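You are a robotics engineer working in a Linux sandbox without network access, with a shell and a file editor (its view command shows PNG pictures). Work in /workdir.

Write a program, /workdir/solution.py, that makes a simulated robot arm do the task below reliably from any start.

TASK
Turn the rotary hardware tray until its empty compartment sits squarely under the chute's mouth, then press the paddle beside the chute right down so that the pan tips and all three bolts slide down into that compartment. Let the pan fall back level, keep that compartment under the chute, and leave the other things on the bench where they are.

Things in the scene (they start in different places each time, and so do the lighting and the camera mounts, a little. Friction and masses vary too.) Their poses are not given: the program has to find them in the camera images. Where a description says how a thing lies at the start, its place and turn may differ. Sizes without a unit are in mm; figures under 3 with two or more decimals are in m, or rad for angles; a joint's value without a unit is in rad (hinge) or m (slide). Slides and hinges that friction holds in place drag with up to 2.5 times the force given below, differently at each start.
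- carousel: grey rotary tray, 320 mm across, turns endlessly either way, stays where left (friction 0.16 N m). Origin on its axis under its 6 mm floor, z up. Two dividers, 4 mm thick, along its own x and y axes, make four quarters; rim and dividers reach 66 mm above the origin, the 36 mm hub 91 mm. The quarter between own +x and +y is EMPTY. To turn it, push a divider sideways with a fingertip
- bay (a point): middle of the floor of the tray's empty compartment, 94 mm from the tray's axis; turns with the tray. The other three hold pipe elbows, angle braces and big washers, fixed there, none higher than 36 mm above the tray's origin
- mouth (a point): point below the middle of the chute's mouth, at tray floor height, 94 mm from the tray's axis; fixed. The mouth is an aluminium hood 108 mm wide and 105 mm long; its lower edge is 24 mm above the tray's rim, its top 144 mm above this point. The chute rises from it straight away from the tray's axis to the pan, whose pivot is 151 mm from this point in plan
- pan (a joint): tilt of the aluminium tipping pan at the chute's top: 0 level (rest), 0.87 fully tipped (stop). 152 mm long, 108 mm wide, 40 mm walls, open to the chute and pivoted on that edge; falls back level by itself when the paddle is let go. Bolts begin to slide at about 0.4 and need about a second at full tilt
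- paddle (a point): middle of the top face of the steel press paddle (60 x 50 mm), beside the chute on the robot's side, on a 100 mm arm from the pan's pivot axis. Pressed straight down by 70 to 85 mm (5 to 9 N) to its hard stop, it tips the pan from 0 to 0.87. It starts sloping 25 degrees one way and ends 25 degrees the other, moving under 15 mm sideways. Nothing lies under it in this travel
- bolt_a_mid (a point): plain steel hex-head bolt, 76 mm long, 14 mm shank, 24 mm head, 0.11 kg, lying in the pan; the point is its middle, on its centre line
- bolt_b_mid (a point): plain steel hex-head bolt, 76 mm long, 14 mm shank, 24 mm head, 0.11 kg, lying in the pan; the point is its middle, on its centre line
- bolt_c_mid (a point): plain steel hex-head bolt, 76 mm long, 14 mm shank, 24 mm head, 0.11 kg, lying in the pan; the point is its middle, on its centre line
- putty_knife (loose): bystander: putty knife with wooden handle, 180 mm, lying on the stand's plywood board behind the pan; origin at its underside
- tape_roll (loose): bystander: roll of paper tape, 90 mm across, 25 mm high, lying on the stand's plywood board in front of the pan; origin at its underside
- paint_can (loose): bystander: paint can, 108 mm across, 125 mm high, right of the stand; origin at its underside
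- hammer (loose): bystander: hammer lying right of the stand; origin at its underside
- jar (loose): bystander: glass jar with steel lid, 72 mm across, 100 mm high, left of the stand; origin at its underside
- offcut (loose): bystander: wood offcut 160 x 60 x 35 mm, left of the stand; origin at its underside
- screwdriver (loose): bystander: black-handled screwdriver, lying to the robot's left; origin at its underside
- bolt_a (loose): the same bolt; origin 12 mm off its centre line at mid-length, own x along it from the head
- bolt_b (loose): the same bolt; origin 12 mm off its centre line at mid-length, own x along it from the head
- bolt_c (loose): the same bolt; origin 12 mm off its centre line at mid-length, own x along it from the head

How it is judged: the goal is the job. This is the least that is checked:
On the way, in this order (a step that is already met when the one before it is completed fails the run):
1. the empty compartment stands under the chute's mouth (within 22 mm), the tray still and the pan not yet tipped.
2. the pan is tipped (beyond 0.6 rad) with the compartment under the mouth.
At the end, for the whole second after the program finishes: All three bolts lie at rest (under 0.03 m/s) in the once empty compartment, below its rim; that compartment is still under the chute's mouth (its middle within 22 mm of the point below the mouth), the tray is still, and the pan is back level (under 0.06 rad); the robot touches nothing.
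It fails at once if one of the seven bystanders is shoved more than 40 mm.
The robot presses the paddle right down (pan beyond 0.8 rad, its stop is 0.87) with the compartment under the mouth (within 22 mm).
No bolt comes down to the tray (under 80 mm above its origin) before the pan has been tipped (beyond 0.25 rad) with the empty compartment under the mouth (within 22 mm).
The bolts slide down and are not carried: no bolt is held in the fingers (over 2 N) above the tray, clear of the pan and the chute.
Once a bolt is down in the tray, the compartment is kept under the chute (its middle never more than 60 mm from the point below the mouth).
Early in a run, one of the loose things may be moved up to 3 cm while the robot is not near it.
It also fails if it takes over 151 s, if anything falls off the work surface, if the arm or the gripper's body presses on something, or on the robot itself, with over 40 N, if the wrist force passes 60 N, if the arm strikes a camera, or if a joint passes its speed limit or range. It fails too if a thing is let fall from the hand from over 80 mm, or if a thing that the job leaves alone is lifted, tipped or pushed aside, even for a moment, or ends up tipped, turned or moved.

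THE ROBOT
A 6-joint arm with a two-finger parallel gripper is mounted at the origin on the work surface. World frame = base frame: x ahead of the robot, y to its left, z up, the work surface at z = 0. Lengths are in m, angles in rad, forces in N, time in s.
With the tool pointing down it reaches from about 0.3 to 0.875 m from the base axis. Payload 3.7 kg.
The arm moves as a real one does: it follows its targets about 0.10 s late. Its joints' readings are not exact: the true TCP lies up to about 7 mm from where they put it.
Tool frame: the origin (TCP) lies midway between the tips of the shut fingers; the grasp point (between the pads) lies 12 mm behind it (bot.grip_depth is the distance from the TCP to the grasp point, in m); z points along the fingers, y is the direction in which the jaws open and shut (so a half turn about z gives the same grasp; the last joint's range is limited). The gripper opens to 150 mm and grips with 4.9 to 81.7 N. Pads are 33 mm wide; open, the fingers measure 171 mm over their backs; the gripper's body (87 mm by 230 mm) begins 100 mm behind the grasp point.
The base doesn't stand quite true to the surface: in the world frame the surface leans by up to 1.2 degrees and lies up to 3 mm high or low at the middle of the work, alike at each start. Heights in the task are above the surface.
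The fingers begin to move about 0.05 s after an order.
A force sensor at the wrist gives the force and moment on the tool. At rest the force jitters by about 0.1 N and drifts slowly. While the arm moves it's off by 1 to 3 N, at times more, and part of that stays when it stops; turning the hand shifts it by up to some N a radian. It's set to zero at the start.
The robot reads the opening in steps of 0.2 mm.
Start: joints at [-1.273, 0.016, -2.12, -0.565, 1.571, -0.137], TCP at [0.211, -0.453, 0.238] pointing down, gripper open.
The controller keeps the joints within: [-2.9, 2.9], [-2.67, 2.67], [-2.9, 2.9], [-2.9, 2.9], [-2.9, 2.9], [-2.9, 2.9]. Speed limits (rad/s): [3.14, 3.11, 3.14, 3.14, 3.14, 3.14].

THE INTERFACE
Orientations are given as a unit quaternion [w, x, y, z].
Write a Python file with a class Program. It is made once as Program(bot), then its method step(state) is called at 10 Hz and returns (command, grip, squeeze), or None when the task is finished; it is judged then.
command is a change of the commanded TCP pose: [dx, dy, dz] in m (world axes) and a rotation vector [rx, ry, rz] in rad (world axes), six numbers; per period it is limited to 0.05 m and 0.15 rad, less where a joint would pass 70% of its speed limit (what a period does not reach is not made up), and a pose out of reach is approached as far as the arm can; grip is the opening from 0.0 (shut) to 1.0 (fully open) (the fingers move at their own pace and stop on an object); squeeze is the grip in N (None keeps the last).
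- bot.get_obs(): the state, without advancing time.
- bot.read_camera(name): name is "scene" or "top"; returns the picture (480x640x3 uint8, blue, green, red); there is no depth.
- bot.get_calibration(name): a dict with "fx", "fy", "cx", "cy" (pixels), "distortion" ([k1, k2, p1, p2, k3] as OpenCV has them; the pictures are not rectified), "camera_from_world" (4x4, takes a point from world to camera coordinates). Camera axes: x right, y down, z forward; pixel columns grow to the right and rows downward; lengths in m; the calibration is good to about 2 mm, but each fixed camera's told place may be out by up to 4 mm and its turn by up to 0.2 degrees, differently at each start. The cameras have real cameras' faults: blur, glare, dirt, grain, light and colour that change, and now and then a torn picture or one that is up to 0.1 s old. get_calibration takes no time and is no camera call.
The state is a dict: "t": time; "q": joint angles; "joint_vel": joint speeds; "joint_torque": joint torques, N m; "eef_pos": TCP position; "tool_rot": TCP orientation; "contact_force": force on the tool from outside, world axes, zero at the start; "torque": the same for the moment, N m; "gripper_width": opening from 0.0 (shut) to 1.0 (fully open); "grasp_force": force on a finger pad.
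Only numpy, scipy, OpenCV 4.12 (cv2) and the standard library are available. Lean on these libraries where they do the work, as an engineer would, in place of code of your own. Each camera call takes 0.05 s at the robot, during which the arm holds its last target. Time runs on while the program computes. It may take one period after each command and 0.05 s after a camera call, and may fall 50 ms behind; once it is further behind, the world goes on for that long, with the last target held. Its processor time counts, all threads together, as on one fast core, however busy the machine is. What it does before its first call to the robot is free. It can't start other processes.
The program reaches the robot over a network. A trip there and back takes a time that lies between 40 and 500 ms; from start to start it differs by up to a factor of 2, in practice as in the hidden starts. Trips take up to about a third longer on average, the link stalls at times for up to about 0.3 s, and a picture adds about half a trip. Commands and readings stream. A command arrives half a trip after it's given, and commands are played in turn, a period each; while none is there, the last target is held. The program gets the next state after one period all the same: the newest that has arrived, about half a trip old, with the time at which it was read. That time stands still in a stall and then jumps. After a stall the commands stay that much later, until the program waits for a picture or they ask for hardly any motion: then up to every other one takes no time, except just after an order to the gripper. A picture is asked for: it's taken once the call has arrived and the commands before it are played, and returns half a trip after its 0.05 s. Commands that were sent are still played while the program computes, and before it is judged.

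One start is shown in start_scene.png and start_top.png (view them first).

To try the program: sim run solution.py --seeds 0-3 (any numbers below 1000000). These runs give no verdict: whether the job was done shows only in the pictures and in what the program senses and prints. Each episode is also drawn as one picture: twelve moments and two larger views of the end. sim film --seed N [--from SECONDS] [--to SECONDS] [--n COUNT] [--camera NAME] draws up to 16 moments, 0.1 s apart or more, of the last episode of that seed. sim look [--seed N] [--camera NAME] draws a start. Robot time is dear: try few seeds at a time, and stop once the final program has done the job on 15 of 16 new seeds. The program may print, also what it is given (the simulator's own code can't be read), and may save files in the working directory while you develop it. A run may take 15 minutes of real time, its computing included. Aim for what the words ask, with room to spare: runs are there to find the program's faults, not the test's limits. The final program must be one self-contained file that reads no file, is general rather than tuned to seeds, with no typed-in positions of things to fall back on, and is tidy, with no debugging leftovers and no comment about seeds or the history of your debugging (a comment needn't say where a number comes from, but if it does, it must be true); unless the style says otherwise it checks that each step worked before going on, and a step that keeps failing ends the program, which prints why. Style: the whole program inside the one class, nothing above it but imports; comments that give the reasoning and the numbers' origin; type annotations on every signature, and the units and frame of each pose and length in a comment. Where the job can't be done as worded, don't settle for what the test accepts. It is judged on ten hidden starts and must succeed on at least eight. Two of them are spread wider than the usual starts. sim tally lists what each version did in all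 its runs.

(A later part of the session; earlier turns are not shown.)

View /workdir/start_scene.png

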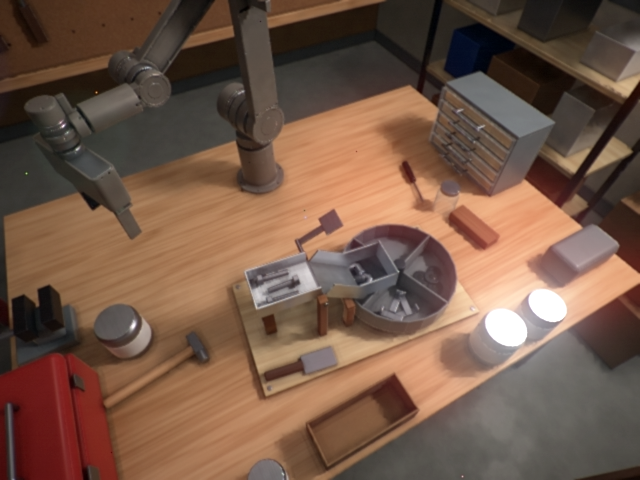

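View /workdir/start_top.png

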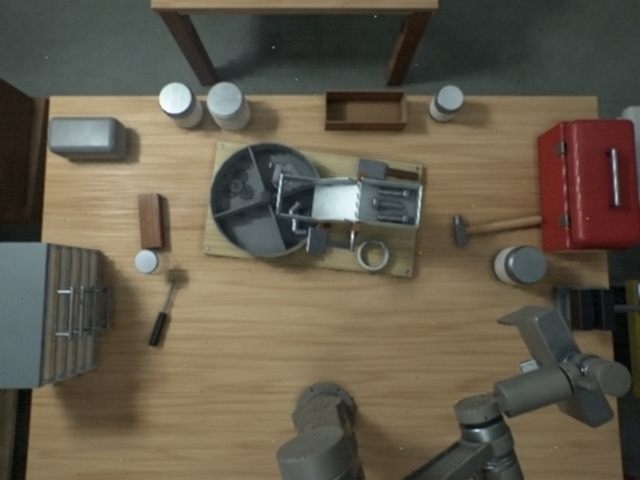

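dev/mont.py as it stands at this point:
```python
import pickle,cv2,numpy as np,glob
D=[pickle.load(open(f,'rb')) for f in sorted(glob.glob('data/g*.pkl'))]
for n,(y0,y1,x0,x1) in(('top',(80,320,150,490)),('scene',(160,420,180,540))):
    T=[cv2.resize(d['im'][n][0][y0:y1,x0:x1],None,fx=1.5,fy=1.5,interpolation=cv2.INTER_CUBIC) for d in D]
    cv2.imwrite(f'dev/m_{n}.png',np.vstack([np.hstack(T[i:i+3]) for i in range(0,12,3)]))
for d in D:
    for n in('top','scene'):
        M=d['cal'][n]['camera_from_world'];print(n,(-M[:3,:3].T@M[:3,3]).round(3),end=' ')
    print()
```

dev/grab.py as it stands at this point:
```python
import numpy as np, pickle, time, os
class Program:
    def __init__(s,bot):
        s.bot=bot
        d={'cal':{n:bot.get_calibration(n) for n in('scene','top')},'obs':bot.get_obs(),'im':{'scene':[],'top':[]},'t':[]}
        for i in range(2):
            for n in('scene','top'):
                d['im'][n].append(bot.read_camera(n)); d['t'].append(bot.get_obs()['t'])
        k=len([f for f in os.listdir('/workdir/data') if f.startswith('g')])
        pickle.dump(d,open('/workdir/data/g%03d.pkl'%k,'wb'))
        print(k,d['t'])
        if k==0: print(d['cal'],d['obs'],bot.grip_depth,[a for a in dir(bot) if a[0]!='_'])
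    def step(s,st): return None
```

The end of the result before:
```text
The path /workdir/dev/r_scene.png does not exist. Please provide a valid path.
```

```bash
cd /workdir; python3 dev/div.py
```

View /workdir/dev/r_top.png

View /workdir/dev/r_scene.png

```text
[5.45e+01 3.90e-01 5.55e+01 4.20e-02 5.35e+01 4.50e-01 5.50e+01 3.60e-02] 55.0 0.075 0.008
[4.8e+01 4.3e-01 5.0e+01 2.1e-02 4.8e+01 3.6e-01 4.8e+01 3.6e-02] 49.5 0.046 0.013
[12.5    0.48  11.     0.023 11.     0.3   10.     0.041] 10.0 0.061 0.018
[26.     0.51  24.5    0.027 25.     0.37  23.5    0.026] 24.5 0.039 0.026
[64.     0.24  61.5    0.085 60.     0.37  62.     0.077] 62.0 0.156 0.046
[3.35e+01 4.80e-01 3.15e+01 2.20e-02 3.25e+01 3.10e-01 3.35e+01 3.10e-02] 33.5 0.044 0.019
[65.     0.24  67.5    0.078 65.5    0.44  67.5    0.084] 67.5 0.162 0.033
[6.50e+01 4.30e-01 6.30e+01 3.90e-02 6.25e+01 3.70e-01 6.25e+01 4.90e-02] 63.0 0.082 0.016
[4.20e+01 3.10e-01 4.40e+01 1.04e-01 4.20e+01 3.80e-01 4.40e+01 4.20e-02] 44.0 0.146 0.02
[3.75e+01 3.90e-01 3.75e+01 2.00e-02 3.70e+01 3.20e-01 4.00e+01 2.90e-02] 37.5 0.041 0.019
[6.65e+01 4.90e-01 6.85e+01 4.20e-02 6.65e+01 5.40e-01 6.90e+01 3.30e-02] 68.5 0.074 0.022
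[13.     0.38  15.     0.072 12.     0.38  15.     0.077] 14.999999999999998 0.149 0.015
```

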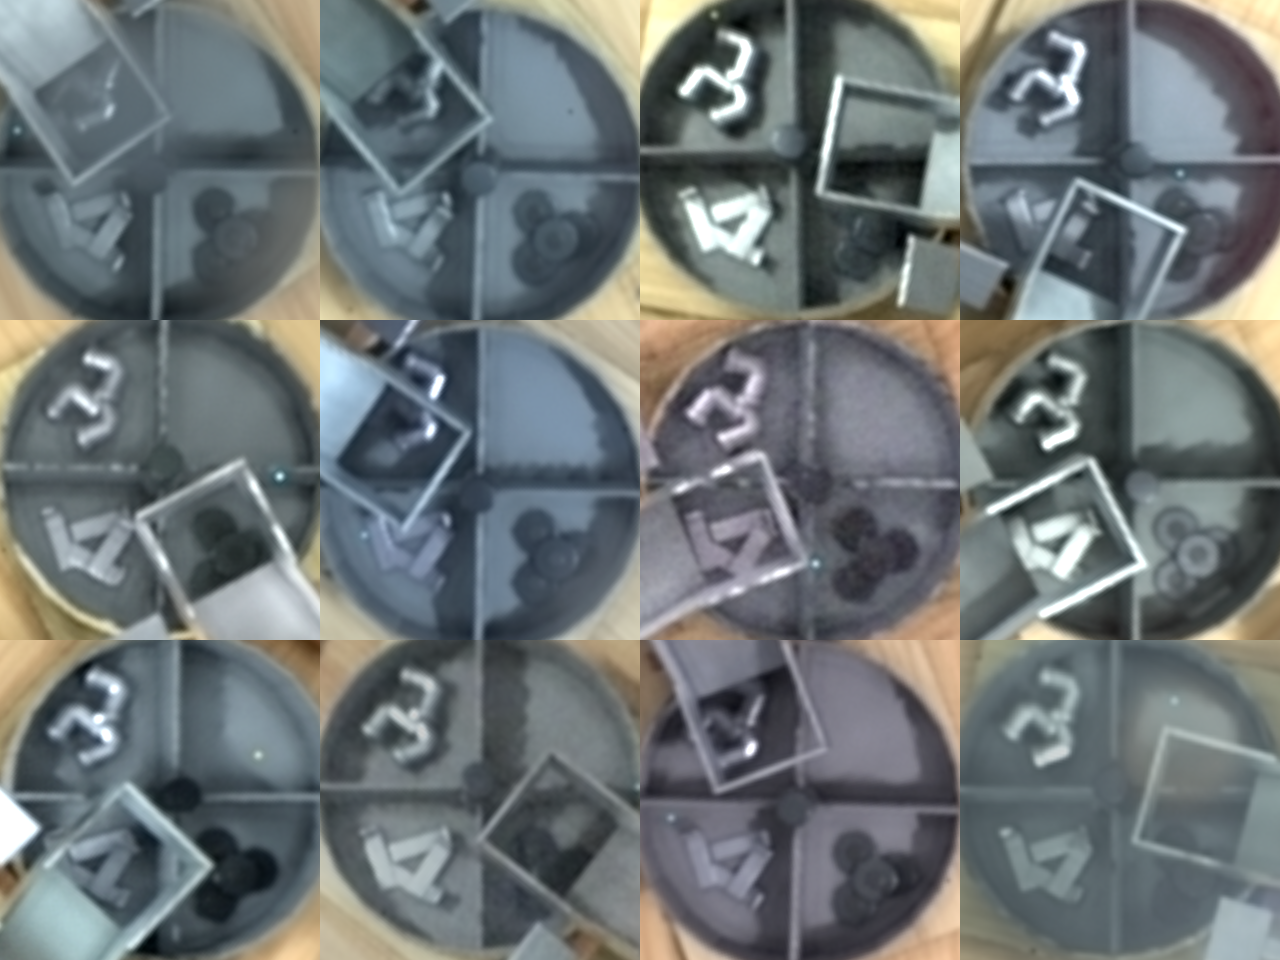

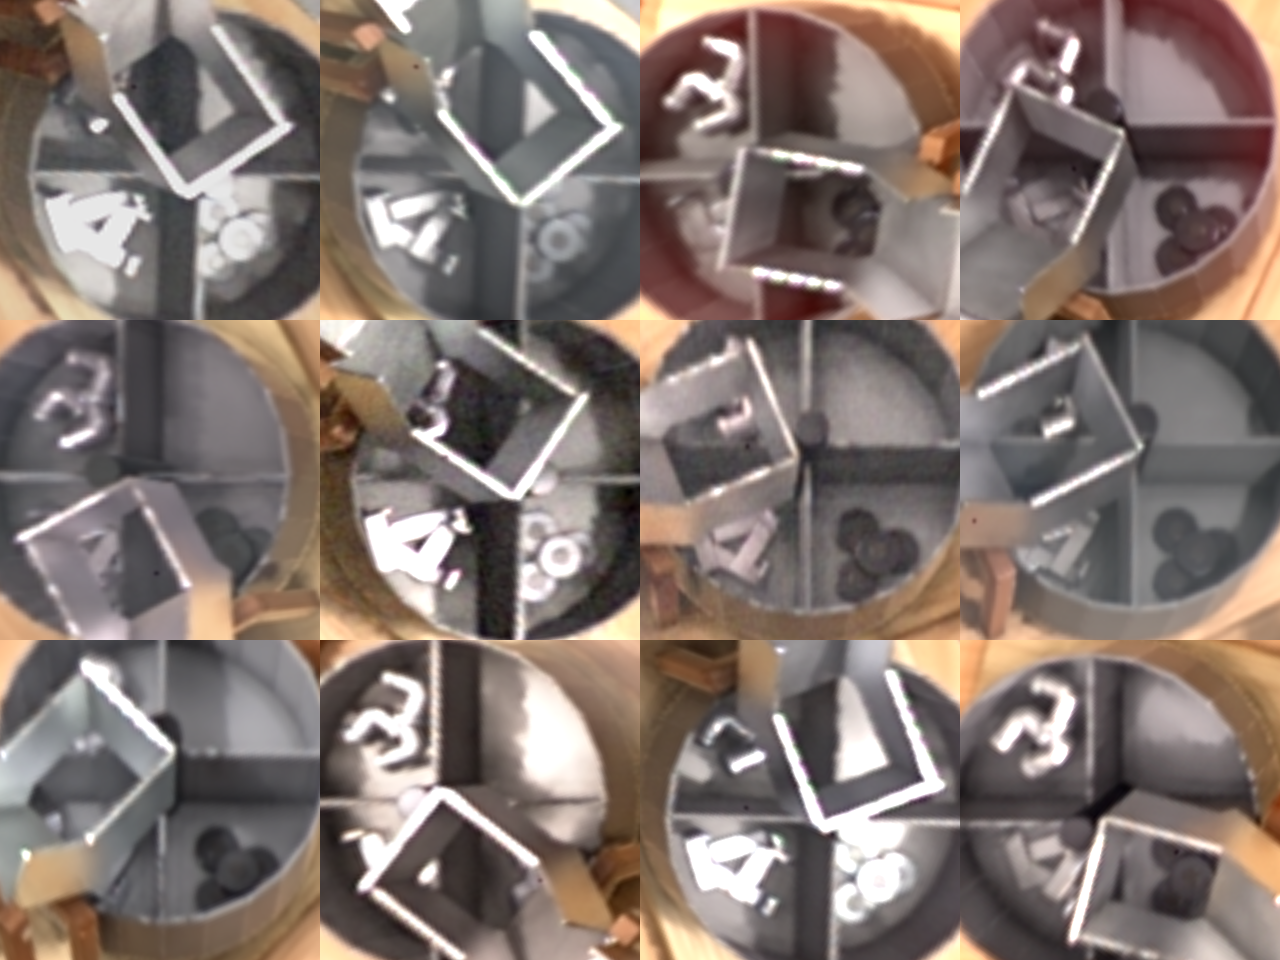

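```bash
cd /workdir; cat >> dev/div.py <<'E'
m=np.median(np.array(out['top']).mean(3),0);m=np.clip((m-60)*1.8,0,255).astype('u1')
cv2.imwrite('dev/avg.png',cv2.resize(m,None,fx=4,fy=4,interpolation=cv2.INTER_CUBIC))
E
python3 dev/div.py >/dev/null
```

View /workdir/dev/avg.png

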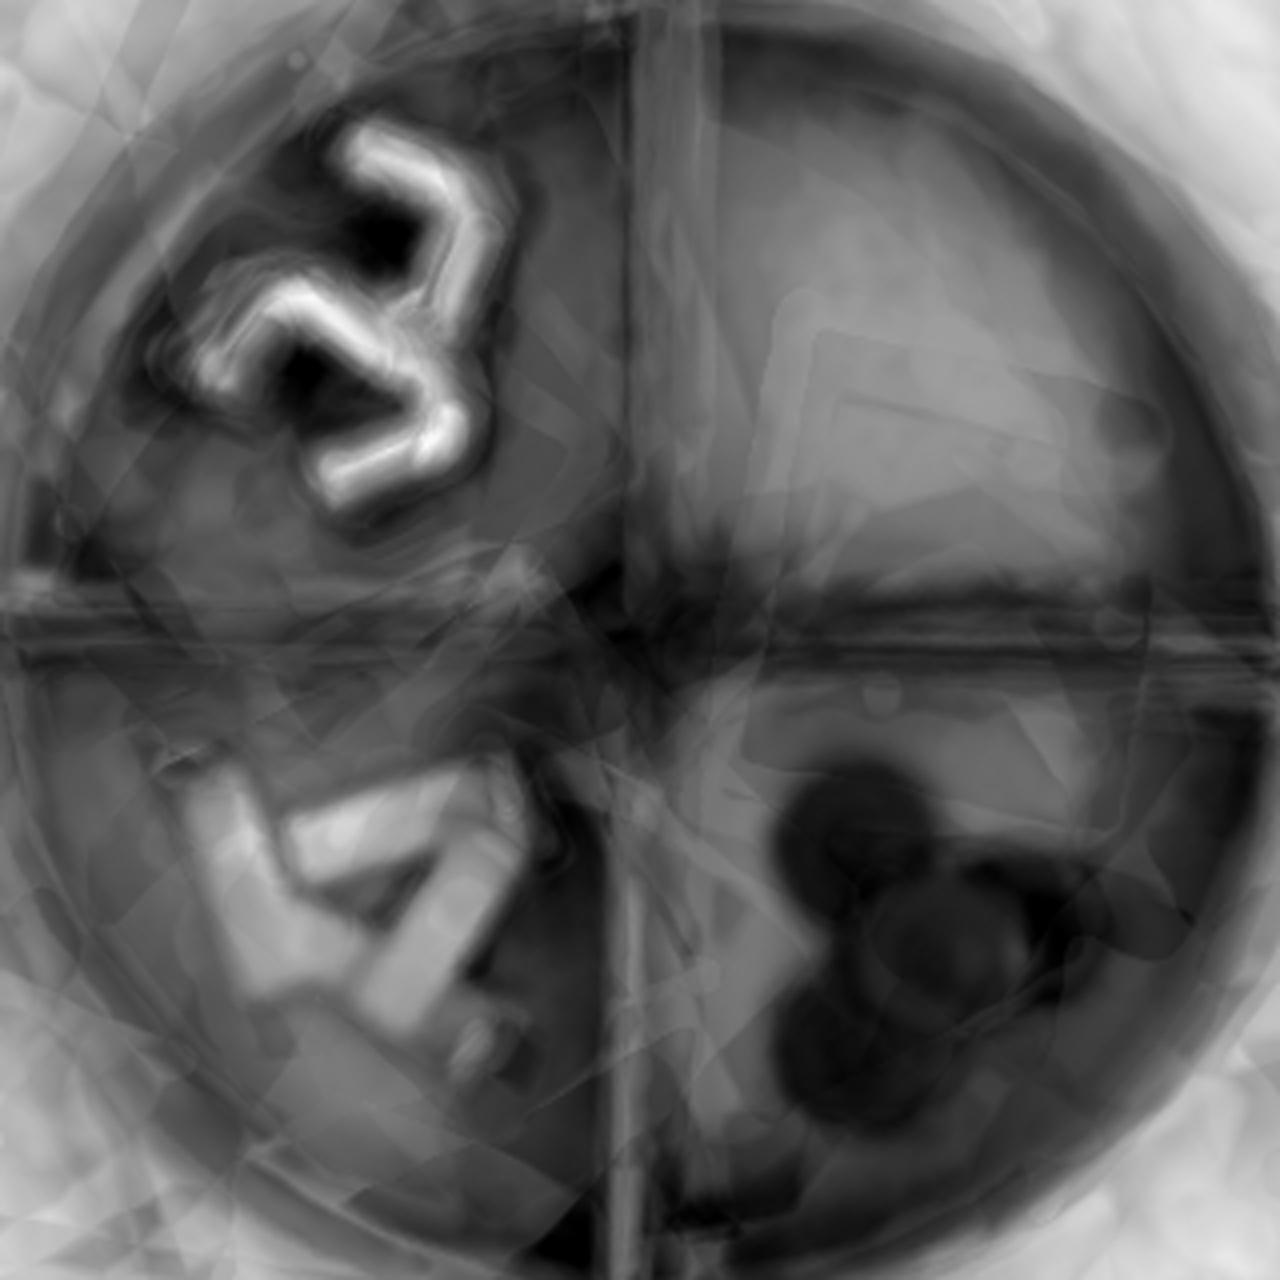

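```bash
cd /workdir; cat > solution.py <<'E'
from typing import Any, Callable, Generator, Optional

import cv2
import numpy as np
from scipy import ndimage, optimize
from scipy.spatial.transform import Rotation


class Program:
    """Turn the tray's empty bay under the chute, then press the paddle to tip the bolts into it.

    Frames (lengths in m, angles in rad, forces in N unless a comment says otherwise):
      world: the robot's base frame.
      stand: origin at the tray's origin, x towards the chute, z up; the paddle is on the -y side.
      tray:  the stand frame turned about z by the tray angle; the empty bay lies between +x and +y.

    A wire model of the stand is fitted to the edges in both cameras' pictures. All the work is
    done with the shut fingers pointing down. The job is a generator that yields one command a period.
    """

    # A piece of the job: yields [dx, dy, dz, rx, ry, rz] (m and rad, world axes) once a period.
    Motion = Generator[np.ndarray, None, Any]
    # Points (m) on a thing's edges and the edges' unit directions there, both shaped (..., n, 3).
    Wire = tuple[np.ndarray, np.ndarray]

    PERIOD = 0.1  # s
    CAMERAS = ("top", "scene")

    # Sizes in m, stand frame, from the task's description.
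    RIM_RADIUS = 0.158  # middle of the rim's wall
    RIM_Z = 0.066
    BAY_RADIUS = 0.094
    PADDLE_SLOPE = np.radians(25)
    PADDLE_ARM = 0.100
    # Sizes of the stand that the description lacks, in m, measured in pictures from both cameras.
    ORIGIN_HEIGHT = 0.028  # of the tray's origin above the bench
    PADDLE = np.array([0.153, -0.115, 0.208])  # middle of its top face at rest, stand frame

    # Half sizes (m) of the shut fingertips along stand x and y: 33 mm pads, 171 - 150 mm over the backs.
    TIP_HALF = np.array([0.0165, 0.0105])
    # Pushing a divider, in m, stand frame. The height is midway between the contents (36 mm) and the
    # dividers' top (66 mm); the radius keeps the tip's corners 20 mm from the rim.
    PUSH_Z = 0.051
    PUSH_RADIUS = 0.112
    PUSH_GAP = 0.020  # twice what the cameras and the joint readings can be out together
    HOP_Z = 0.100  # clears the dividers and the 91 mm hub
    TRAVEL_Z = 0.290  # 70 mm above the paddle's upper edge, the stand's highest point
    # A divider is pushed only within this angle of stand -x. The gripper's body, with its long side
    # along stand y, then stays more than 15 mm short of the hood in plan.
    SECTOR = np.radians(58)
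    # Where the hand waits (m, world x and y) so that the arm hides the stand from neither camera.
    PARK_XY = np.array([0.32, -0.27])

    AIM = np.radians(4)  # 7 mm at the bay, a third of the 22 mm allowed
    GOOD_ENOUGH = np.radians(8)  # 13 mm; accepted only when tries or time have run out
    TURN_DEADLINE = 85.0  # s; leaves time for one more turn and the press within 151 s
    PRESS_DEADLINE = 115.0  # s; latest start of a second press

    STOP_FORCE = 15.0  # N; the paddle takes 9 N at most, and the sensor errs by up to 3 N
    BUMP_FORCE = 20.0  # N; turning the tray takes under 4 N (0.4 N m at the push radius)

    def __init__(self, bot: Any) -> None:
        self.bot = bot
        self.stand_wire = self.make_stand_wire()
        self.contents_wire = self.make_contents_wire()
        self.lens: dict[str, tuple[np.ndarray, np.ndarray]] = {}  # camera matrix, distortion
        self.projection: dict[str, np.ndarray] = {}  # 3x4, world (m) to undistorted pixels
        for name in self.CAMERAS:
            cal = bot.get_calibration(name)
            matrix = np.array([[cal["fx"], 0, cal["cx"]], [0, cal["fy"], cal["cy"]], [0, 0, 1]])
            self.lens[name] = (matrix, np.asarray(cal["distortion"], float))
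            self.projection[name] = matrix @ np.asarray(cal["camera_from_world"])[:3]
        self.log_grey: dict[str, np.ndarray] = {}
        self.edges: dict[str, dict[int, np.ndarray]] = {}  # by camera, then by blur in pixels
        # The stand in the world: x, y, z (m), yaw, lean about world x and y (rad); then each camera's
        # column and row offset (pixels), which take up the error of its calibration.
        self.stand = np.zeros(10)
        self.state: dict[str, Any] = {}
        self.target = np.zeros(3)  # commanded TCP position, m, world
        self.grip = 1.0
        self.job = self.run()

    def step(self, state: dict[str, Any]) -> Optional[tuple[np.ndarray, float, Optional[float]]]:
        self.state = state
        command = next(self.job, None)
        return None if command is None else (command, self.grip, None)

    # ------------------------------------------------------------------ the job

    def run(self) -> Motion:
        self.target = np.array(self.state["eef_pos"], float)
        try:
            angle = self.survey(find_stand=True)
            self.grip = 0.0
            yield from self.prepare_hand()
            yield from self.align_tray(angle)
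            yield from self.empty_pan()
        except RuntimeError as reason:
            print(f"Stopped: {reason}")
            if self.grip == 0.0:
                yield from self.rise()

    def prepare_hand(self) -> Motion:
        """Rise, and turn the hand the short way until its jaws lie along stand y."""
        now = Rotation.from_quat(np.roll(self.state["tool_rot"], -1))
        choices = [Rotation.from_euler("xz", [np.pi, self.stand[3] + half]) for half in (0.0, np.pi)]
        turn = min(((choice * now.inv()).as_rotvec() for choice in choices), key=np.linalg.norm)
        yield from self.move(self.at_travel_height(self.PARK_XY), 0.35, turn)
        yield from self.settle()
        deadline = self.state["t"] + 4.0
        while self.state["gripper_width"] > 0.02:
            if self.state["t"] > deadline:
                raise RuntimeError("the fingers did not shut")
            yield np.zeros(6)

    def align_tray(self, angle: float) -> Motion:
        """Turn and look until the bay is under the mouth. angle: the tray angle now, rad."""
        # How far (rad) the tray ends beyond the plan, for each of the two places where a last push can
        # end. It comes from the arm's and the cameras' errors there, so it repeats and can be taken off.
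        overshoot = {-1: 0.0, 1: 0.0}
        depth = self.PUSH_Z
        side = 0
        for attempt in range(5):
            error = self.bay_error(angle)
            if abs(error) < self.AIM or (attempt > 0 and self.state["t"] > self.TURN_DEADLINE):
                break
            side = yield from self.turn_tray(angle, depth, overshoot, side)
            yield from self.park()
            before, angle = angle, self.survey()
            left = self.bay_error(angle)
            print(f"Turned the tray: bay {np.degrees(error):.1f} deg off before, {np.degrees(left):.1f} now")
            if abs(error) > np.radians(15) and abs(self.wrap(angle - before)) < 0.5 * abs(error):
                depth = max(depth - 0.005, self.PUSH_Z - 0.010)  # the tip passed over the divider
            elif abs(left) < np.radians(15):
                overshoot[side] += left
        if abs(self.bay_error(angle)) > self.GOOD_ENOUGH:
            raise RuntimeError("the empty compartment could not be brought under the chute")

    def turn_tray(self, angle: float, depth: float, overshoot: dict[int, float], side: int) -> Motion:
        """Push dividers until the bay should be under the mouth; return the side where that ended.

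        angle: tray angle, rad. depth: the tip's height, m, stand frame. Divider directions are counted
        from stand -x here, so with the bay in place one stands at side * 45 degrees, for side = -1 and 1.
        """
        remaining = -self.bay_error(angle)
        sense = 1 if remaining > 0 else -1
        while True:
            for end_side in (side or sense, -(side or sense)):
                end = end_side * np.pi / 4
                if abs(end - remaining) <= self.SECTOR:
                    yield from self.push(end - remaining, end - overshoot[end_side], sense, depth)
                    return end_side
            # Too far for one stroke: take the divider before the last one to the sector's end.
            start = sense * ((sense * (np.pi / 4 - remaining) + self.SECTOR) % (np.pi / 2) - self.SECTOR)
            yield from self.push(start, sense * self.SECTOR, sense, depth)
            remaining -= sense * self.SECTOR - start

    def push(self, start: float, end: float, sense: int, depth: float) -> Motion:
        """Push the divider at start to end (rad from stand -x), with the tip at depth (m, stand z)."""

        def tip(direction: float, gap: float, height: float) -> np.ndarray:
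            """TCP (m, world) that leaves gap (m) behind a divider at direction (rad), at height (m, stand z)."""
            along = -np.array([np.cos(direction), np.sin(direction)])
            ahead = sense * np.array([-along[1], along[0]])
            back = self.TIP_HALF @ np.abs(ahead) + 0.002 + gap  # 2 mm: half the divider
            return self.to_world(np.append(self.PUSH_RADIUS * along - back * ahead, height))

        above = tip(start, self.PUSH_GAP, self.HOP_Z)
        if self.target[2] > above[2] + 0.05:
            yield from self.move(self.at_travel_height(above), 0.45)
        yield from self.move(above, 0.30)
        yield from self.settle()
        rest = np.array(self.state["contact_force"])
        yield from self.move(tip(start, self.PUSH_GAP, depth), 0.06, rest=rest)
        # The gap closes as part of the stroke's own arc, so the tip meets the divider while still slow.
        lead_in = start - sense * self.PUSH_GAP / self.PUSH_RADIUS
        offset = self.target - tip(lead_in, 0.0, depth)
        yield from self.follow(lambda s: tip(lead_in + s * (end - lead_in), 0.0, depth) + (1 - s) * offset,
                               max(1.0, abs(end - lead_in) / 0.55), rest=rest)
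        yield from self.settle()
        # Back off before rising, so that the tip does not drag the tray on its way out.
        yield from self.move(tip(end, 0.008, depth), 0.05)
        yield from self.move(tip(end, 0.008, self.HOP_Z), 0.15)

    def empty_pan(self) -> Motion:
        yield from self.press()
        yield from self.park()
        print("end", np.degrees(self.bay_error(self.survey())))

    def press(self) -> Motion:
        """Press the paddle to its stop, hold it there while the bolts slide, and let it back gently."""
        # The flat tip meets the sloping paddle with an edge, above the paddle's middle by this much (m).
        edge = self.TIP_HALF[0] * np.tan(self.PADDLE_SLOPE)
        travel = 2 * self.PADDLE_ARM * np.sin(self.PADDLE_SLOPE)
        touch = self.to_world(self.PADDLE + [-0.002, 0.0, edge])
        up = self.stand_rotation(self.stand)[:, 2]
        yield from self.move(self.at_travel_height(touch), 0.45)
        yield from self.move(touch + 0.02 * up, 0.15)
        yield from self.settle()
        rest = np.array(self.state["contact_force"])
        print("press", touch, self.state["t"])
        yield from self.move(touch - (travel - 0.012) * up, 0.04, rest=rest)
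        yield from self.settle()
        while (self.state["contact_force"] - rest) @ up < self.STOP_FORCE:
            if (touch - self.target) @ up > travel + 0.02:
                raise RuntimeError("no stop")
            yield self.command(self.target - 0.0003 * up)
        yield from self.wait(2.5)
        yield from self.move(touch + 0.02 * up, 0.07)

    # ------------------------------------------------------------------ moving

    def command(self, position: np.ndarray, turn: Optional[np.ndarray] = None) -> np.ndarray:
        """The command that takes the target to position (m, world) and turns it by turn (rad, world)."""
        change = position - self.target
        self.target = np.array(position)
        return np.concatenate([change, np.zeros(3) if turn is None else turn])

    def follow(self, path: Callable[[float], np.ndarray], duration: float,
               turn: Optional[np.ndarray] = None, rest: Optional[np.ndarray] = None) -> Motion:
        """Follow path(0..1) (m, world) in duration (s), easing in and out.

        turn: rotation vector (rad, world) spread over the path. rest: the force read with the hand
        free (N, world); if it is given, a bump ends the job.
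        """
        shares = (1 - np.cos(np.linspace(0, np.pi, int(np.ceil(duration / self.PERIOD)) + 1))) / 2
        for last, share in zip(shares, shares[1:]):
            if rest is not None and np.linalg.norm(self.state["contact_force"] - rest) > self.BUMP_FORCE:
                raise RuntimeError("the fingers ran into something")
            yield self.command(path(share), None if turn is None else turn * (share - last))

    def move(self, goal: np.ndarray, speed: float,
             turn: Optional[np.ndarray] = None, rest: Optional[np.ndarray] = None) -> Motion:
        """Go straight to goal (m, world) at no more than speed (m/s); turn and rest as in follow."""
        start = self.target
        duration = max(np.linalg.norm(goal - start) / speed * np.pi / 2, 0.3)
        if turn is not None:
            duration = max(duration, np.linalg.norm(turn) * np.pi / 2)  # 1 rad/s at most
        yield from self.follow(lambda s: start + s * (goal - start), duration, turn, rest)

    def wait(self, seconds: float) -> Motion:
        """Hold still, by the robot's clock, which stands still when the link stalls."""
        end = self.state["t"] + seconds
        while self.state["t"] < end:
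            yield np.zeros(6)

    def settle(self) -> Motion:
        """Wait until the readings, which come late, show the arm still at its target."""
        deadline = self.state["t"] + 3.0
        while (np.linalg.norm(self.state["eef_pos"] - self.target) > 0.003
               or np.abs(self.state["joint_vel"]).max() > 0.02):
            if self.state["t"] > deadline:
                raise RuntimeError("the arm did not reach its target")
            yield np.zeros(6)

    def at_travel_height(self, point: np.ndarray) -> np.ndarray:
        """The place (m, world) over point (m, world) from which the hand clears the whole stand."""
        return np.array([point[0], point[1], self.stand[2] + self.TRAVEL_Z])

    def rise(self) -> Motion:
        yield from self.move(self.at_travel_height(self.target), 0.35)

    def park(self) -> Motion:
        yield from self.rise()
        yield from self.move(self.at_travel_height(self.PARK_XY), 0.45)
        yield from self.settle()

    # ------------------------------------------------------------------ geometry

    @staticmethod
    def wrap(angle: float) -> float:
        return (angle + np.pi) % (2 * np.pi) - np.pi

    def bay_error(self, angle: float) -> float:
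        """Direction (rad, stand frame) of the bay's middle at the given tray angle (rad); 0 is the mouth."""
        return self.wrap(angle + np.pi / 4)

    @staticmethod
    def stand_rotation(stand: np.ndarray) -> np.ndarray:
        """3x3, stand axes to world axes, for a pose laid out as self.stand."""
        return (Rotation.from_rotvec([stand[4], stand[5], 0]) * Rotation.from_rotvec([0, 0, stand[3]])).as_matrix()

    def to_world(self, points: np.ndarray) -> np.ndarray:
        """Points (m) from the stand frame to the world."""
        return points @ self.stand_rotation(self.stand).T + self.stand[:3]

    @staticmethod
    def line(start: Any, end: Any, count: int) -> Wire:
        """count points on the edge from start to end (mm, any frame); the result is in m."""
        start, end = np.array(start) / 1000, np.array(end) / 1000
        shares = (np.arange(count)[:, None] + 0.5) / count
        return start + shares * (end - start), np.tile((end - start) / np.linalg.norm(end - start), (count, 1))

    @staticmethod
    def arc(centre: Any, radius: float, degrees: np.ndarray) -> Wire:
        """Points on a level circle (centre and radius in mm, any frame); the result is in m."""
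        cos, sin = np.cos(np.radians(degrees)), np.sin(np.radians(degrees))
        return (np.array(centre) + radius * np.c_[cos, sin, 0 * cos]) / 1000, np.c_[-sin, cos, 0 * cos]

    @staticmethod
    def join(wires: list[Wire]) -> Wire:
        return np.vstack([wire[0] for wire in wires]), np.vstack([wire[1] for wire in wires])

    @staticmethod
    def turned(wire: Wire, angles: np.ndarray) -> Wire:
        """One copy of wire for each of angles (rad about z)."""
        turns = Rotation.from_euler("z", angles).as_matrix().transpose(0, 2, 1)
        return wire[0] @ turns, wire[1] @ turns

    def make_stand_wire(self) -> Wire:
        """The stand's edges, stand frame. Numbers in mm: the description's sizes, completed from pictures."""
        paddle = self.PADDLE * 1000
        along = np.array([np.cos(self.PADDLE_SLOPE), 0, -np.sin(self.PADDLE_SLOPE)])
        across = np.array([0, 1, 0])
        wires = [self.arc((0, 0, 1000 * self.RIM_Z), 1000 * self.RIM_RADIUS, np.arange(40, 321, 5)),  # open rim
                 self.line((42.5, -53, 150), (42.5, 53, 150), 12),  # hood's end
                 self.line((397.5, -53, 204), (397.5, 53, 204), 12),  # pan's end
                 self.line((-180, -169, -11), (-180, 169, -11), 10),  # board's ends
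                 self.line((438, -169, -11), (438, 169, -11), 10)]
        for s in (-1, 1):
            wires += [self.line((42.5, s * 56, 150), (144, s * 56, 150), 12),  # hood's sides
                      self.line((253, s * 55, 204), (397.5, s * 55, 204), 14),  # pan's sides
                      self.line((100, s * 169, -11), (438, s * 169, -11), 10),  # board's sides
                      self.line(paddle + s * 23 * along - 29 * across, paddle + s * 23 * along + 29 * across, 10),
                      self.line(paddle - 23 * along + s * 29 * across, paddle + 23 * along + s * 29 * across, 10),
                      self.line(paddle + 30 * along + s * 9 * across, paddle + 90 * along + s * 9 * across, 6)]
        return self.join(wires)

    def make_contents_wire(self) -> Wire:
        """Outlines of the hardware that is fixed in the tray, tray frame. Numbers in mm, traced in pictures."""
        elbows = [(-70, 122, -45, 110), (-42, 102, -50, 80), (-106, 66, -89, 86), (-84, 85, -60, 69),
                  (-77, 39, -50, 51)]
        braces = [(-89, -45, -42, -30), (-82, -61, -52, -51), (-114, -42, -97, -89), (-100, -34, -89, -62),
                  (-29, -56, -57, -97), (-50, -56, -70, -87)]
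        washers = [(54, -50, 0, 270), (54, -103, 90, 360), (97, -71, -90, 120), (76, -77, 0, 360)]
        wires = [self.line((x0, y0, 18), (x1, y1, 18), 8) for x0, y0, x1, y1 in elbows]
        wires += [self.line((x0, y0, 10), (x1, y1, 10), 8) for x0, y0, x1, y1 in braces]
        wires += [self.arc((x, y, 10), 20, np.arange(first, last, 24)) for x, y, first, last in washers]
        return self.join(wires)

    # ------------------------------------------------------------------ seeing

    def survey(self, find_stand: bool = False) -> float:
        """Take pictures until they show the tray angle (rad) beyond doubt; the arm must be out of view."""
        for _ in range(3):
            self.take_pictures()
            if find_stand and not self.locate_stand():
                continue
            angle = self.measure_tray()
            if angle is not None:
                return angle
        raise RuntimeError("the stand or the tray's turn could not be made out in the pictures")

    def take_pictures(self) -> None:
        for name in self.CAMERAS:
            # The median of three drops a torn picture and some of the grain.
            picture = np.median([self.bot.read_camera(name) for _ in range(3)], axis=0).astype(np.float32)
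            # Logarithms make contrast the same in light and shade; the 15 keeps dark grain small.
            log = np.log(np.maximum(cv2.undistort(picture, *self.lens[name]), 0) + 15)
            self.log_grey[name] = log.mean(axis=2)
            log = cv2.GaussianBlur(log, (0, 0), 0.7)
            gradient = (cv2.Scharr(log, -1, 1, 0) + 1j * cv2.Scharr(log, -1, 0, 1)) / 32
            # A squared complex gradient keeps an edge's direction but not which side is brighter, which
            # changes with the light. Dividing by the energy nearby stops glints outvoting faint edges.
            energy = (np.abs(gradient) ** 2).sum(axis=2) + 1e-9
            scale = energy + 2 * cv2.GaussianBlur(energy, (0, 0), 5) + 4 * np.median(energy)
            field = (gradient ** 2).sum(axis=2) / np.sqrt(energy * scale)
            self.edges[name] = {blur: ndimage.gaussian_filter(field, blur) for blur in (1, 2, 3)}

    def pixels(self, name: str, points: np.ndarray, stand: np.ndarray) -> np.ndarray:
        """Undistorted pixels (column + row * 1j) of points (m, stand frame), the stand being at the given pose."""
        world = points @ self.stand_rotation(stand).T + stand[:3]
        image = world @ self.projection[name][:, :3].T + self.projection[name][:, 3]
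        column, row = stand[6:].reshape(2, 2)[self.CAMERAS.index(name)]
        return (image[..., 0] + 1j * image[..., 1]) / image[..., 2] + complex(column, row)

    @staticmethod
    def sample(image: np.ndarray, pixels: np.ndarray) -> np.ndarray:
        return ndimage.map_coordinates(image, [pixels.imag, pixels.real], order=1)

    def edge_score(self, wire: Wire, stand: np.ndarray, blur: int) -> np.ndarray:
        """How well the pictures' edges run along wire (stand frame): about 0 by chance, near 1 for a match."""
        score = 0.0
        for name in self.CAMERAS:
            pixels = self.pixels(name, wire[0], stand)
            tangent = self.pixels(name, wire[0] + 0.001 * wire[1], stand) - pixels
            normal_squared = -(tangent / np.abs(tangent)) ** 2
            score = score + (self.sample(self.edges[name][blur], pixels) * normal_squared.conj()).real.mean(axis=-1)
        return score

    def locate_stand(self) -> bool:
        """Fit self.stand to the pictures; False if the fit is poor."""
        # First the rim alone, since it does not depend on the yaw, anywhere in the arm's reach ahead.
        grid = np.mgrid[0.3:0.85:0.007, -0.5:0.5:0.007, 0:1].transpose(1, 2, 3, 0)  # m, world
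        rim = self.arc((0, 0, 1000 * (self.ORIGIN_HEIGHT + self.RIM_Z)), 1000 * self.RIM_RADIUS, np.arange(0, 360, 10))
        scores = self.edge_score((grid + rim[0], rim[1]), np.zeros(10), 2)
        stand = np.zeros(10)
        stand[:3] = grid[np.unravel_index(scores.argmax(), scores.shape)][0] + [0, 0, self.ORIGIN_HEIGHT]
        yaws = np.radians(np.arange(-180, 180, 2))
        stand[3] = yaws[self.edge_score(self.turned(self.stand_wire, yaws), stand, 3).argmax()]

        # Then everything together, in units that each move the model by about a pixel. Weak springs
        # keep the height, the lean and the cameras' offsets near what they are known to be.
        unit = np.array([0.003] * 3 + [0.01] * 3 + [1.0] * 4)
        springs = np.array([0, 0, 0.004, 0, 0.001, 0.001] + [0.004] * 4)
        home = stand / unit

        def cost(x: np.ndarray, blur: int) -> float:
            return springs @ (x - home) ** 2 - self.edge_score(self.stand_wire, x * unit, blur)

        x = home
        for blur in (2, 1):
            x = optimize.minimize(cost, x, args=(blur,), method="BFGS",
                                  options={"eps": 0.05, "maxiter": 30, "gtol": 1e-3}).x
        self.stand = x * unit
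        print("stand", self.stand.round(4), -cost(x, 1))
        return bool(cost(x, 1) < -0.55)  # true fits score 0.8 to 1

    def measure_tray(self) -> Optional[float]:
        """The tray angle (rad), or None if the pictures leave it in doubt."""
        angles = np.radians(np.arange(0, 360, 0.5))
        dividers = self.join([self.line((30 * x, 30 * y, 1000 * self.RIM_Z), (150 * x, 150 * y, 1000 * self.RIM_Z), 24)
                              for x, y in ((1, 0), (0, 1), (-1, 0), (0, -1))])
        points, directions = self.turned(dividers, angles)
        # A divider's top is a thin bright line. That places it more exactly than edges do, which are
        # drawn towards its shaded side. Clipping keeps a glint from counting for much.
        aside = 0.006 * np.cross(directions, [0, 0, 1])
        ridge = np.zeros(len(angles))
        for name in self.CAMERAS:
            middle, left, right = (self.sample(self.log_grey[name], self.pixels(name, points + shift, self.stand))
                                   for shift in (0.0, aside, -aside))
            ridge += np.clip(middle - np.maximum(left, right), -0.03, 0.15).mean(axis=1)
        # The dividers look the same every quarter turn; only the contents tell which quarter is empty.
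        contents = self.edge_score(self.turned(self.contents_wire, angles), self.stand, 1)
        score = contents + 0.5 * self.edge_score((points, directions), self.stand, 1) + 4 * ridge
        best = score.argmax()
        rivals = np.abs(self.wrap(angles - angles[best])) > np.radians(15)
        print("tray", np.degrees([angles[best], angles[contents.argmax()]]), contents[best].round(2), (score[best] - score[rivals].max()).round(2))
        return float(angles[best]) if score[best] - score[rivals].max() > 0.1 else None
E
cat > dev/off.py <<'E'
import sys,pickle,glob,time,numpy as np
sys.path.insert(0,'.')
from solution import Program
np.set_printoptions(suppress=True,linewidth=200)
class B:
    def __init__(s,d): s.d=d;s.i=0
    def get_calibration(s,n): return s.d['cal'][n]
    def read_camera(s,n): s.i+=1;return s.d['im'][n][s.i%len(s.d['im'][n])]
if __name__=='__main__':
  for f in sorted(glob.glob('data/g*.pkl')):
    p=Program(B(pickle.load(open(f,'rb'))));t=time.process_time();a=p.survey(True);print(f,np.degrees(p.bay_error(a)).round(1),round(time.process_time()-t,2))
E
OMP_NUM_THREADS=1 python3 dev/off.py
cat > dev/tail.py <<'E'


import pickle as _pk, os as _os
_Base = Program
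class _Bot:
    def __init__(s, b): s.b = b; s.pics = []
    def get_calibration(s, n): return s.b.get_calibration(n)
    def read_camera(s, n):
        im = s.b.read_camera(n); s.pics.append((n, im)); return im
class Program(_Base):
    def __init__(s, bot):
        super().__init__(_Bot(bot)); s.rec = []
    def step(s, st):
        r = super().step(st); s.rec.append((dict(st), s.target.copy()))
        if r is None:
            k = len([f for f in _os.listdir('/workdir/data') if f.startswith('r')])
            _pk.dump(dict(rec=s.rec, pics=s.bot.pics, stand=s.stand, cal={n: s.bot.get_calibration(n) for n in s.CAMERAS}), open('/workdir/data/r%03d.pkl' % k, 'wb')); print('log', k)
        return r
E
cat > dev/run.sh <<'E'
cd /workdir; cat solution.py dev/tail.py > dev/logged.py; sim run dev/logged.py --seeds $1
E
```

```text
stand [ 0.5364  0.1654  0.0296 -1.3849  0.0031  0.0142 -0.4485 -1.063  -0.4884 -0.9483] 0.9649820691893737
tray [236.  235.5] 0.43 0.3
data/g000.pkl -79.0 0.68
stand [ 0.5079  0.214   0.0253 -1.3442  0.0112  0.0127 -1.0205  0.2813 -0.2287  0.8003] 1.014490712864137
tray [229.5 230. ] 0.5 0.36
data/g001.pkl -85.5 0.55
stand [ 0.5465  0.2544  0.0283 -1.3691  0.0006  0.0143 -0.1084 -0.7441 -0.2057 -0.6099] 0.940907769187256
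tray [11.  10.5] 0.31 0.21
data/g002.pkl 56.0 0.63
stand [ 0.577   0.1005  0.0259 -1.5235 -0.0006  0.0137  0.2931  0.0864  0.3011 -0.0581] 0.9371887087842984
tray [114.5 115.5] 0.46 0.34
data/g003.pkl 159.5 0.58
stand [ 0.5687  0.1771  0.0288 -1.751   0.0078  0.0115 -0.0801  0.1077  0.4378 -0.4039] 1.0017590655315962
tray [62. 62.] 0.48 0.29
data/g004.pkl 107.0 0.66
stand [ 0.5301  0.1294  0.0265 -1.4057  0.0062  0.0151 -0.3275 -0.0484  0.0491  0.1053] 0.9519539972308664
tray [213.5 214. ] 0.49 0.32
data/g005.pkl -101.5 0.67
stand [ 0.5845  0.12    0.0278 -1.8093  0.002   0.0057  0.0511  0.4375  0.415   0.0655] 0.8648616421649775
tray [157.5 157.5] 0.6 0.5
data/g006.pkl -157.5 0.73
stand [ 0.5823  0.209   0.0271 -1.6921  0.004   0.0137  0.1355  0.1137  0.7893 -0.372 ] 1.0087572277375876
tray [153. 154.] 0.53 0.39
data/g007.pkl -162.0 0.67
stand [ 0.5928  0.2821  0.0263 -1.682   0.0053  0.0068 -0.5405  0.5773  0.1336  0.8474] 0.9284432516934427
tray [134. 135.] 0.37 0.19
data/g008.pkl 179.0 0.54
stand [ 0.5592  0.2015  0.0272 -1.5624  0.0045  0.0125 -0.2311 -1.0631 -0.2688 -0.8416] 0.9804875772406082
tray [37.5 38. ] 0.38 0.24
data/g009.pkl 82.5 0.76
stand [ 0.5009  0.0905  0.0267 -1.3735  0.0086  0.0136  0.4336  0.3375  0.9275 -0.0745] 0.9842746995712384
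tray [248.5 248. ] 0.53 0.42
data/g010.pkl -66.5 0.62
stand [ 0.5574  0.15    0.0275 -1.748   0.0031  0.0159 -0.6619  0.1989 -0.0939  0.4554] 0.9483549085945236
tray [15. 14.] 0.5 0.41
data/g011.pkl 60.0 0.54
```

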